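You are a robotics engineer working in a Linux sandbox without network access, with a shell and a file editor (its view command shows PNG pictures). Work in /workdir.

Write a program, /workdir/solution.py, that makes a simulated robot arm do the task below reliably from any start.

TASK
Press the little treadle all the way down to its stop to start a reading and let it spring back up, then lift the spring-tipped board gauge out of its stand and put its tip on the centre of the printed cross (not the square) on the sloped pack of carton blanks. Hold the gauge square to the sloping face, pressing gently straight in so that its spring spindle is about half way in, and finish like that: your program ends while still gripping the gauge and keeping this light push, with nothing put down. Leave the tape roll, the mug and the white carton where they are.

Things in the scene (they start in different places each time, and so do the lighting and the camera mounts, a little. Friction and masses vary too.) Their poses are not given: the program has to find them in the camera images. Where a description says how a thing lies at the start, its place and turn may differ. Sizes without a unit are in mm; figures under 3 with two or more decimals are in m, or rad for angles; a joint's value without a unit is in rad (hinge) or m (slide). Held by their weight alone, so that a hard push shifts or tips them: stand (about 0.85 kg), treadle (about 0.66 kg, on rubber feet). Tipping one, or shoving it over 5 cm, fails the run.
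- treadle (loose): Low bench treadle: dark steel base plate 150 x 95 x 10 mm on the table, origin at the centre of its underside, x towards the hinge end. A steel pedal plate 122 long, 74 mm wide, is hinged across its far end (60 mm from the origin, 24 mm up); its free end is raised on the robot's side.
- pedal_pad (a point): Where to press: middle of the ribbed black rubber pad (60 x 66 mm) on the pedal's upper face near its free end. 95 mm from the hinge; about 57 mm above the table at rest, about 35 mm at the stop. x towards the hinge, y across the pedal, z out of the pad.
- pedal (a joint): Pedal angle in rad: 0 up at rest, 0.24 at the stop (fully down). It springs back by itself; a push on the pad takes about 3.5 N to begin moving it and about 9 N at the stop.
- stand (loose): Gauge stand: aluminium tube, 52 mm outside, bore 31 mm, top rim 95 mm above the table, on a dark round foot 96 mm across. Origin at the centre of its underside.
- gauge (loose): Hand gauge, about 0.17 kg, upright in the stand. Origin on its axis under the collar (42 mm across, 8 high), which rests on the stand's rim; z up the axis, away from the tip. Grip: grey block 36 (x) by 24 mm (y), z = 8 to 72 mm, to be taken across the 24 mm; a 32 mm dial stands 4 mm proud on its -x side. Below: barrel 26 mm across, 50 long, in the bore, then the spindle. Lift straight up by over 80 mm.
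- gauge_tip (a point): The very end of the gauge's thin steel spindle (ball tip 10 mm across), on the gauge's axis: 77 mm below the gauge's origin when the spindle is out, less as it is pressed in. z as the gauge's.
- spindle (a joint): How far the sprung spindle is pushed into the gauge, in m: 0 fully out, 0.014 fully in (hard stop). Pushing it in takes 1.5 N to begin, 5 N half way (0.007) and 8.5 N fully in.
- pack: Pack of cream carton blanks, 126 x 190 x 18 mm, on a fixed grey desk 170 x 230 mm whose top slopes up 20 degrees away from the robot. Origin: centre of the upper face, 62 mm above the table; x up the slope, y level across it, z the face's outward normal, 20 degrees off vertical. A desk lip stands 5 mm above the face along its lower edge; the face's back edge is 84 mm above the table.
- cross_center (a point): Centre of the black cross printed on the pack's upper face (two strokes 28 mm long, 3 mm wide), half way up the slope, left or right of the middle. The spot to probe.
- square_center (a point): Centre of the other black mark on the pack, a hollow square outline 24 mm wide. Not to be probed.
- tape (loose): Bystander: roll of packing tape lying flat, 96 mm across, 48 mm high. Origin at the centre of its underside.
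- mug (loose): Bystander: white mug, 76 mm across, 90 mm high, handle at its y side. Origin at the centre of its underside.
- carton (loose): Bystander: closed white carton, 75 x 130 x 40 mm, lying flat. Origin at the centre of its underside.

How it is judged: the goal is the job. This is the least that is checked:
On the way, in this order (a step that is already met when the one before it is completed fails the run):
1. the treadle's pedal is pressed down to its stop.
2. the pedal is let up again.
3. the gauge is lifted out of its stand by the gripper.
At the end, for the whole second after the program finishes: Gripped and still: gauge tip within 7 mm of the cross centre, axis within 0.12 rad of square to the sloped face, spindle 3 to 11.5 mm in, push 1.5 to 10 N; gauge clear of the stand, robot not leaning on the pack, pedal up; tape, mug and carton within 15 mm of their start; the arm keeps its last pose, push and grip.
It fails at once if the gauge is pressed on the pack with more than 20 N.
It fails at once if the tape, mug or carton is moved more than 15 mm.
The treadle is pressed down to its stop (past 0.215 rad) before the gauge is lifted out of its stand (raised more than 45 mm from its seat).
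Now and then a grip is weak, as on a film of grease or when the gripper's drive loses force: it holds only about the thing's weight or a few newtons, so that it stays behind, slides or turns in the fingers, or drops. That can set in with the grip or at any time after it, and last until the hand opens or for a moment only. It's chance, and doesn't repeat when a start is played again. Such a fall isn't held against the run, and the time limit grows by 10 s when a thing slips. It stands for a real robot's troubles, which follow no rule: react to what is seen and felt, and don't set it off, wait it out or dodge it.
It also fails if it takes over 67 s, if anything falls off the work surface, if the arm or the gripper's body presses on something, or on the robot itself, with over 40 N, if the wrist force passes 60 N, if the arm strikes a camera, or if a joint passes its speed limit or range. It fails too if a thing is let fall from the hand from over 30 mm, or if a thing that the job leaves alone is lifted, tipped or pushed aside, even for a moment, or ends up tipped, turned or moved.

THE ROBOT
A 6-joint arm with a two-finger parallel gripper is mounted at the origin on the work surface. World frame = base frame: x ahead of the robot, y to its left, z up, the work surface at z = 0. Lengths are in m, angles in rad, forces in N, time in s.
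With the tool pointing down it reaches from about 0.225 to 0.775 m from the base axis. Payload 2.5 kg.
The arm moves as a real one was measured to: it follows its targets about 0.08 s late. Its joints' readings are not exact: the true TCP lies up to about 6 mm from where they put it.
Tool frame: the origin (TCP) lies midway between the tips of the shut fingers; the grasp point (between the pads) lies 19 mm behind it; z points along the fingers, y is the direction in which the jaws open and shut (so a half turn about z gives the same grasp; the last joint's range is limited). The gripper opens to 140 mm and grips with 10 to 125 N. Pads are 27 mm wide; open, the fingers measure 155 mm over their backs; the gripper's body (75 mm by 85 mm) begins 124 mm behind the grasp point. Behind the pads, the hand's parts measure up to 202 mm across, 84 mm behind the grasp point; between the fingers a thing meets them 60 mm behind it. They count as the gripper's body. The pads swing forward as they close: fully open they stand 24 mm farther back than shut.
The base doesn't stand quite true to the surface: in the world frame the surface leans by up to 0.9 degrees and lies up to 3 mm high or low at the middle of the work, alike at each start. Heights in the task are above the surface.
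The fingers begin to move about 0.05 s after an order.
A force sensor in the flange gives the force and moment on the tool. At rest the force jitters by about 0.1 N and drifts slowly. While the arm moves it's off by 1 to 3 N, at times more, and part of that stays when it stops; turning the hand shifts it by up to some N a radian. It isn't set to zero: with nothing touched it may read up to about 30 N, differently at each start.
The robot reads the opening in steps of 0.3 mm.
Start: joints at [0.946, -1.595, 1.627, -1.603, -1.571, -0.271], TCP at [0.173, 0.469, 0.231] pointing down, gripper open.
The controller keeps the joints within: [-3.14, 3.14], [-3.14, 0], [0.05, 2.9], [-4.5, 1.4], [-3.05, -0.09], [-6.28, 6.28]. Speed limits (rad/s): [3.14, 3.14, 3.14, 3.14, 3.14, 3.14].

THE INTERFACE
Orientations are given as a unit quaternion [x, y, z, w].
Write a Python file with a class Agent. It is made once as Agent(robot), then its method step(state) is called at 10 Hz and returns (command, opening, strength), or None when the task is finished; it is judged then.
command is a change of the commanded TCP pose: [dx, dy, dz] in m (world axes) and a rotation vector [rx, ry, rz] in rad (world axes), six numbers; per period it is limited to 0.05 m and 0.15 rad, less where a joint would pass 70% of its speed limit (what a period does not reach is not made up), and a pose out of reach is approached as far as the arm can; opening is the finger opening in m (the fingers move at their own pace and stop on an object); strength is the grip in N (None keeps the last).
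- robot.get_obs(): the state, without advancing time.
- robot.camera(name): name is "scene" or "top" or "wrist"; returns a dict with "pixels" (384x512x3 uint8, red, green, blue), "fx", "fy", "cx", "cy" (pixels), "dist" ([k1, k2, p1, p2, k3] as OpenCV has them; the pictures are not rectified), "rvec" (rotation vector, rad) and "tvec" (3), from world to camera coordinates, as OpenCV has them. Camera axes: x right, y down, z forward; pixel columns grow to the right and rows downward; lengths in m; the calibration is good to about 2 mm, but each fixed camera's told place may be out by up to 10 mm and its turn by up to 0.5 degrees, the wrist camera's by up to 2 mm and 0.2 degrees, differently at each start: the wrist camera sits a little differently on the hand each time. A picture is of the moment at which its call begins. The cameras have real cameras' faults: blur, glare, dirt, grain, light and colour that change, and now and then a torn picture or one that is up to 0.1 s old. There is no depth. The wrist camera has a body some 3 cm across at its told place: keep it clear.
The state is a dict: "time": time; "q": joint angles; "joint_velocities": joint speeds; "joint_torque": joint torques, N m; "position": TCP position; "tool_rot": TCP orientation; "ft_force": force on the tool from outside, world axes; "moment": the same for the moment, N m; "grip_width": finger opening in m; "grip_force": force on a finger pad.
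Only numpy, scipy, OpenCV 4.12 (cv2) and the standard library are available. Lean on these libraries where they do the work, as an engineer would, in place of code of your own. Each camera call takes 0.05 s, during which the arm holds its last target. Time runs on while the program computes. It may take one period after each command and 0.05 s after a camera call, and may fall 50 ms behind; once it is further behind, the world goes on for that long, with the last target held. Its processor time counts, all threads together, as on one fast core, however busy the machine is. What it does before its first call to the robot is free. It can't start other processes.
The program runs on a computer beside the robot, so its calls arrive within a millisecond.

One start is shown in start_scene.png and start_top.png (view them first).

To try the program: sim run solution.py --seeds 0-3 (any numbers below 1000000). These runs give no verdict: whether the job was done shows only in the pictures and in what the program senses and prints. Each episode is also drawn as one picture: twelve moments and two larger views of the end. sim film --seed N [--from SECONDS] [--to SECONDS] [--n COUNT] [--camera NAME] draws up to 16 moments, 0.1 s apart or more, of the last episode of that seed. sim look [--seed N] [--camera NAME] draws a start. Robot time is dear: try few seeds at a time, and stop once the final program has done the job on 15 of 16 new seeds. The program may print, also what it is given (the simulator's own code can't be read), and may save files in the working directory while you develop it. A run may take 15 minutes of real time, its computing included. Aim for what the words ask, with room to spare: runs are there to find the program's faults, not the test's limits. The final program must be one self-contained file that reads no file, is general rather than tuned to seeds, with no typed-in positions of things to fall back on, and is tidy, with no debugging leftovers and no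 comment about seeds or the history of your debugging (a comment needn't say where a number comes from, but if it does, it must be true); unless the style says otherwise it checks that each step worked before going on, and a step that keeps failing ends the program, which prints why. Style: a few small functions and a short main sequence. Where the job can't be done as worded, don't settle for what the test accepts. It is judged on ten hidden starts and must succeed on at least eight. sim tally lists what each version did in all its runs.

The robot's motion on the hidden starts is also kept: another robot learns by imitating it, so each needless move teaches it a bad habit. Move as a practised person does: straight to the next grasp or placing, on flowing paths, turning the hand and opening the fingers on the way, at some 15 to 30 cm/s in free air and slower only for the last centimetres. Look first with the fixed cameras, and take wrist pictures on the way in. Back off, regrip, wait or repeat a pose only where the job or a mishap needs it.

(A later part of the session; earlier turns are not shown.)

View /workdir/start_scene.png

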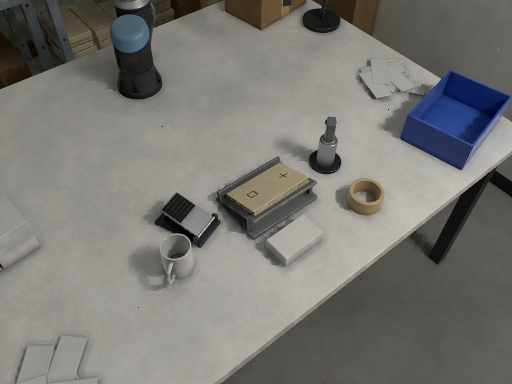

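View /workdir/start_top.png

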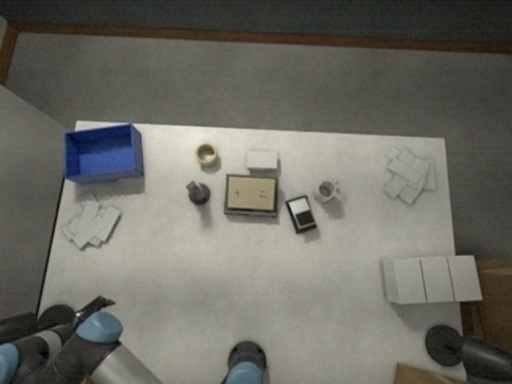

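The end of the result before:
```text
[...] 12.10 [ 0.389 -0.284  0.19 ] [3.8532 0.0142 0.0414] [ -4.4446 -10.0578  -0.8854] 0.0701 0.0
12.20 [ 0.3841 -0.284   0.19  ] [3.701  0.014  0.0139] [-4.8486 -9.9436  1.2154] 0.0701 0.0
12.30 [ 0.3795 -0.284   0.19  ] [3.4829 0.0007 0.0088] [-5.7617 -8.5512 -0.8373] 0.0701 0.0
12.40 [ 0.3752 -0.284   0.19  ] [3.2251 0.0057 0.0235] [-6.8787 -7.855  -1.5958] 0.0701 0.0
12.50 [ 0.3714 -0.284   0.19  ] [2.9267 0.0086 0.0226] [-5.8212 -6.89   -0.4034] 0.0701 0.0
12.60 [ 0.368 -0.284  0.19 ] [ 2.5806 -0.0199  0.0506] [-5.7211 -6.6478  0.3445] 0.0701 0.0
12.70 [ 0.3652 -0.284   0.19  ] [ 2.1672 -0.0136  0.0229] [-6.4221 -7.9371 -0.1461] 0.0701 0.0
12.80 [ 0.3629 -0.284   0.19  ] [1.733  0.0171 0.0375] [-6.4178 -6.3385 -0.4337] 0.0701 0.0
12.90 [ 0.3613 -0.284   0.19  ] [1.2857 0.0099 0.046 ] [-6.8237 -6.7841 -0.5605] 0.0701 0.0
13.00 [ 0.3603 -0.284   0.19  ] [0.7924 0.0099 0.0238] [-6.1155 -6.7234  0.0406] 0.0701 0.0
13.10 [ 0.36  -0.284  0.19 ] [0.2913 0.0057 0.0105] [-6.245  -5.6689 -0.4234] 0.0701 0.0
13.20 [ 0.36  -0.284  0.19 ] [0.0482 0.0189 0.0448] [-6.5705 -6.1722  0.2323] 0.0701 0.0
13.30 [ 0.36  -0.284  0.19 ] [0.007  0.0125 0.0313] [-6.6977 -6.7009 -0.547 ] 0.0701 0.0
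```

View /workdir/dev/a.png

View /workdir/dev/b.png

View /workdir/pics/film_27_0.png

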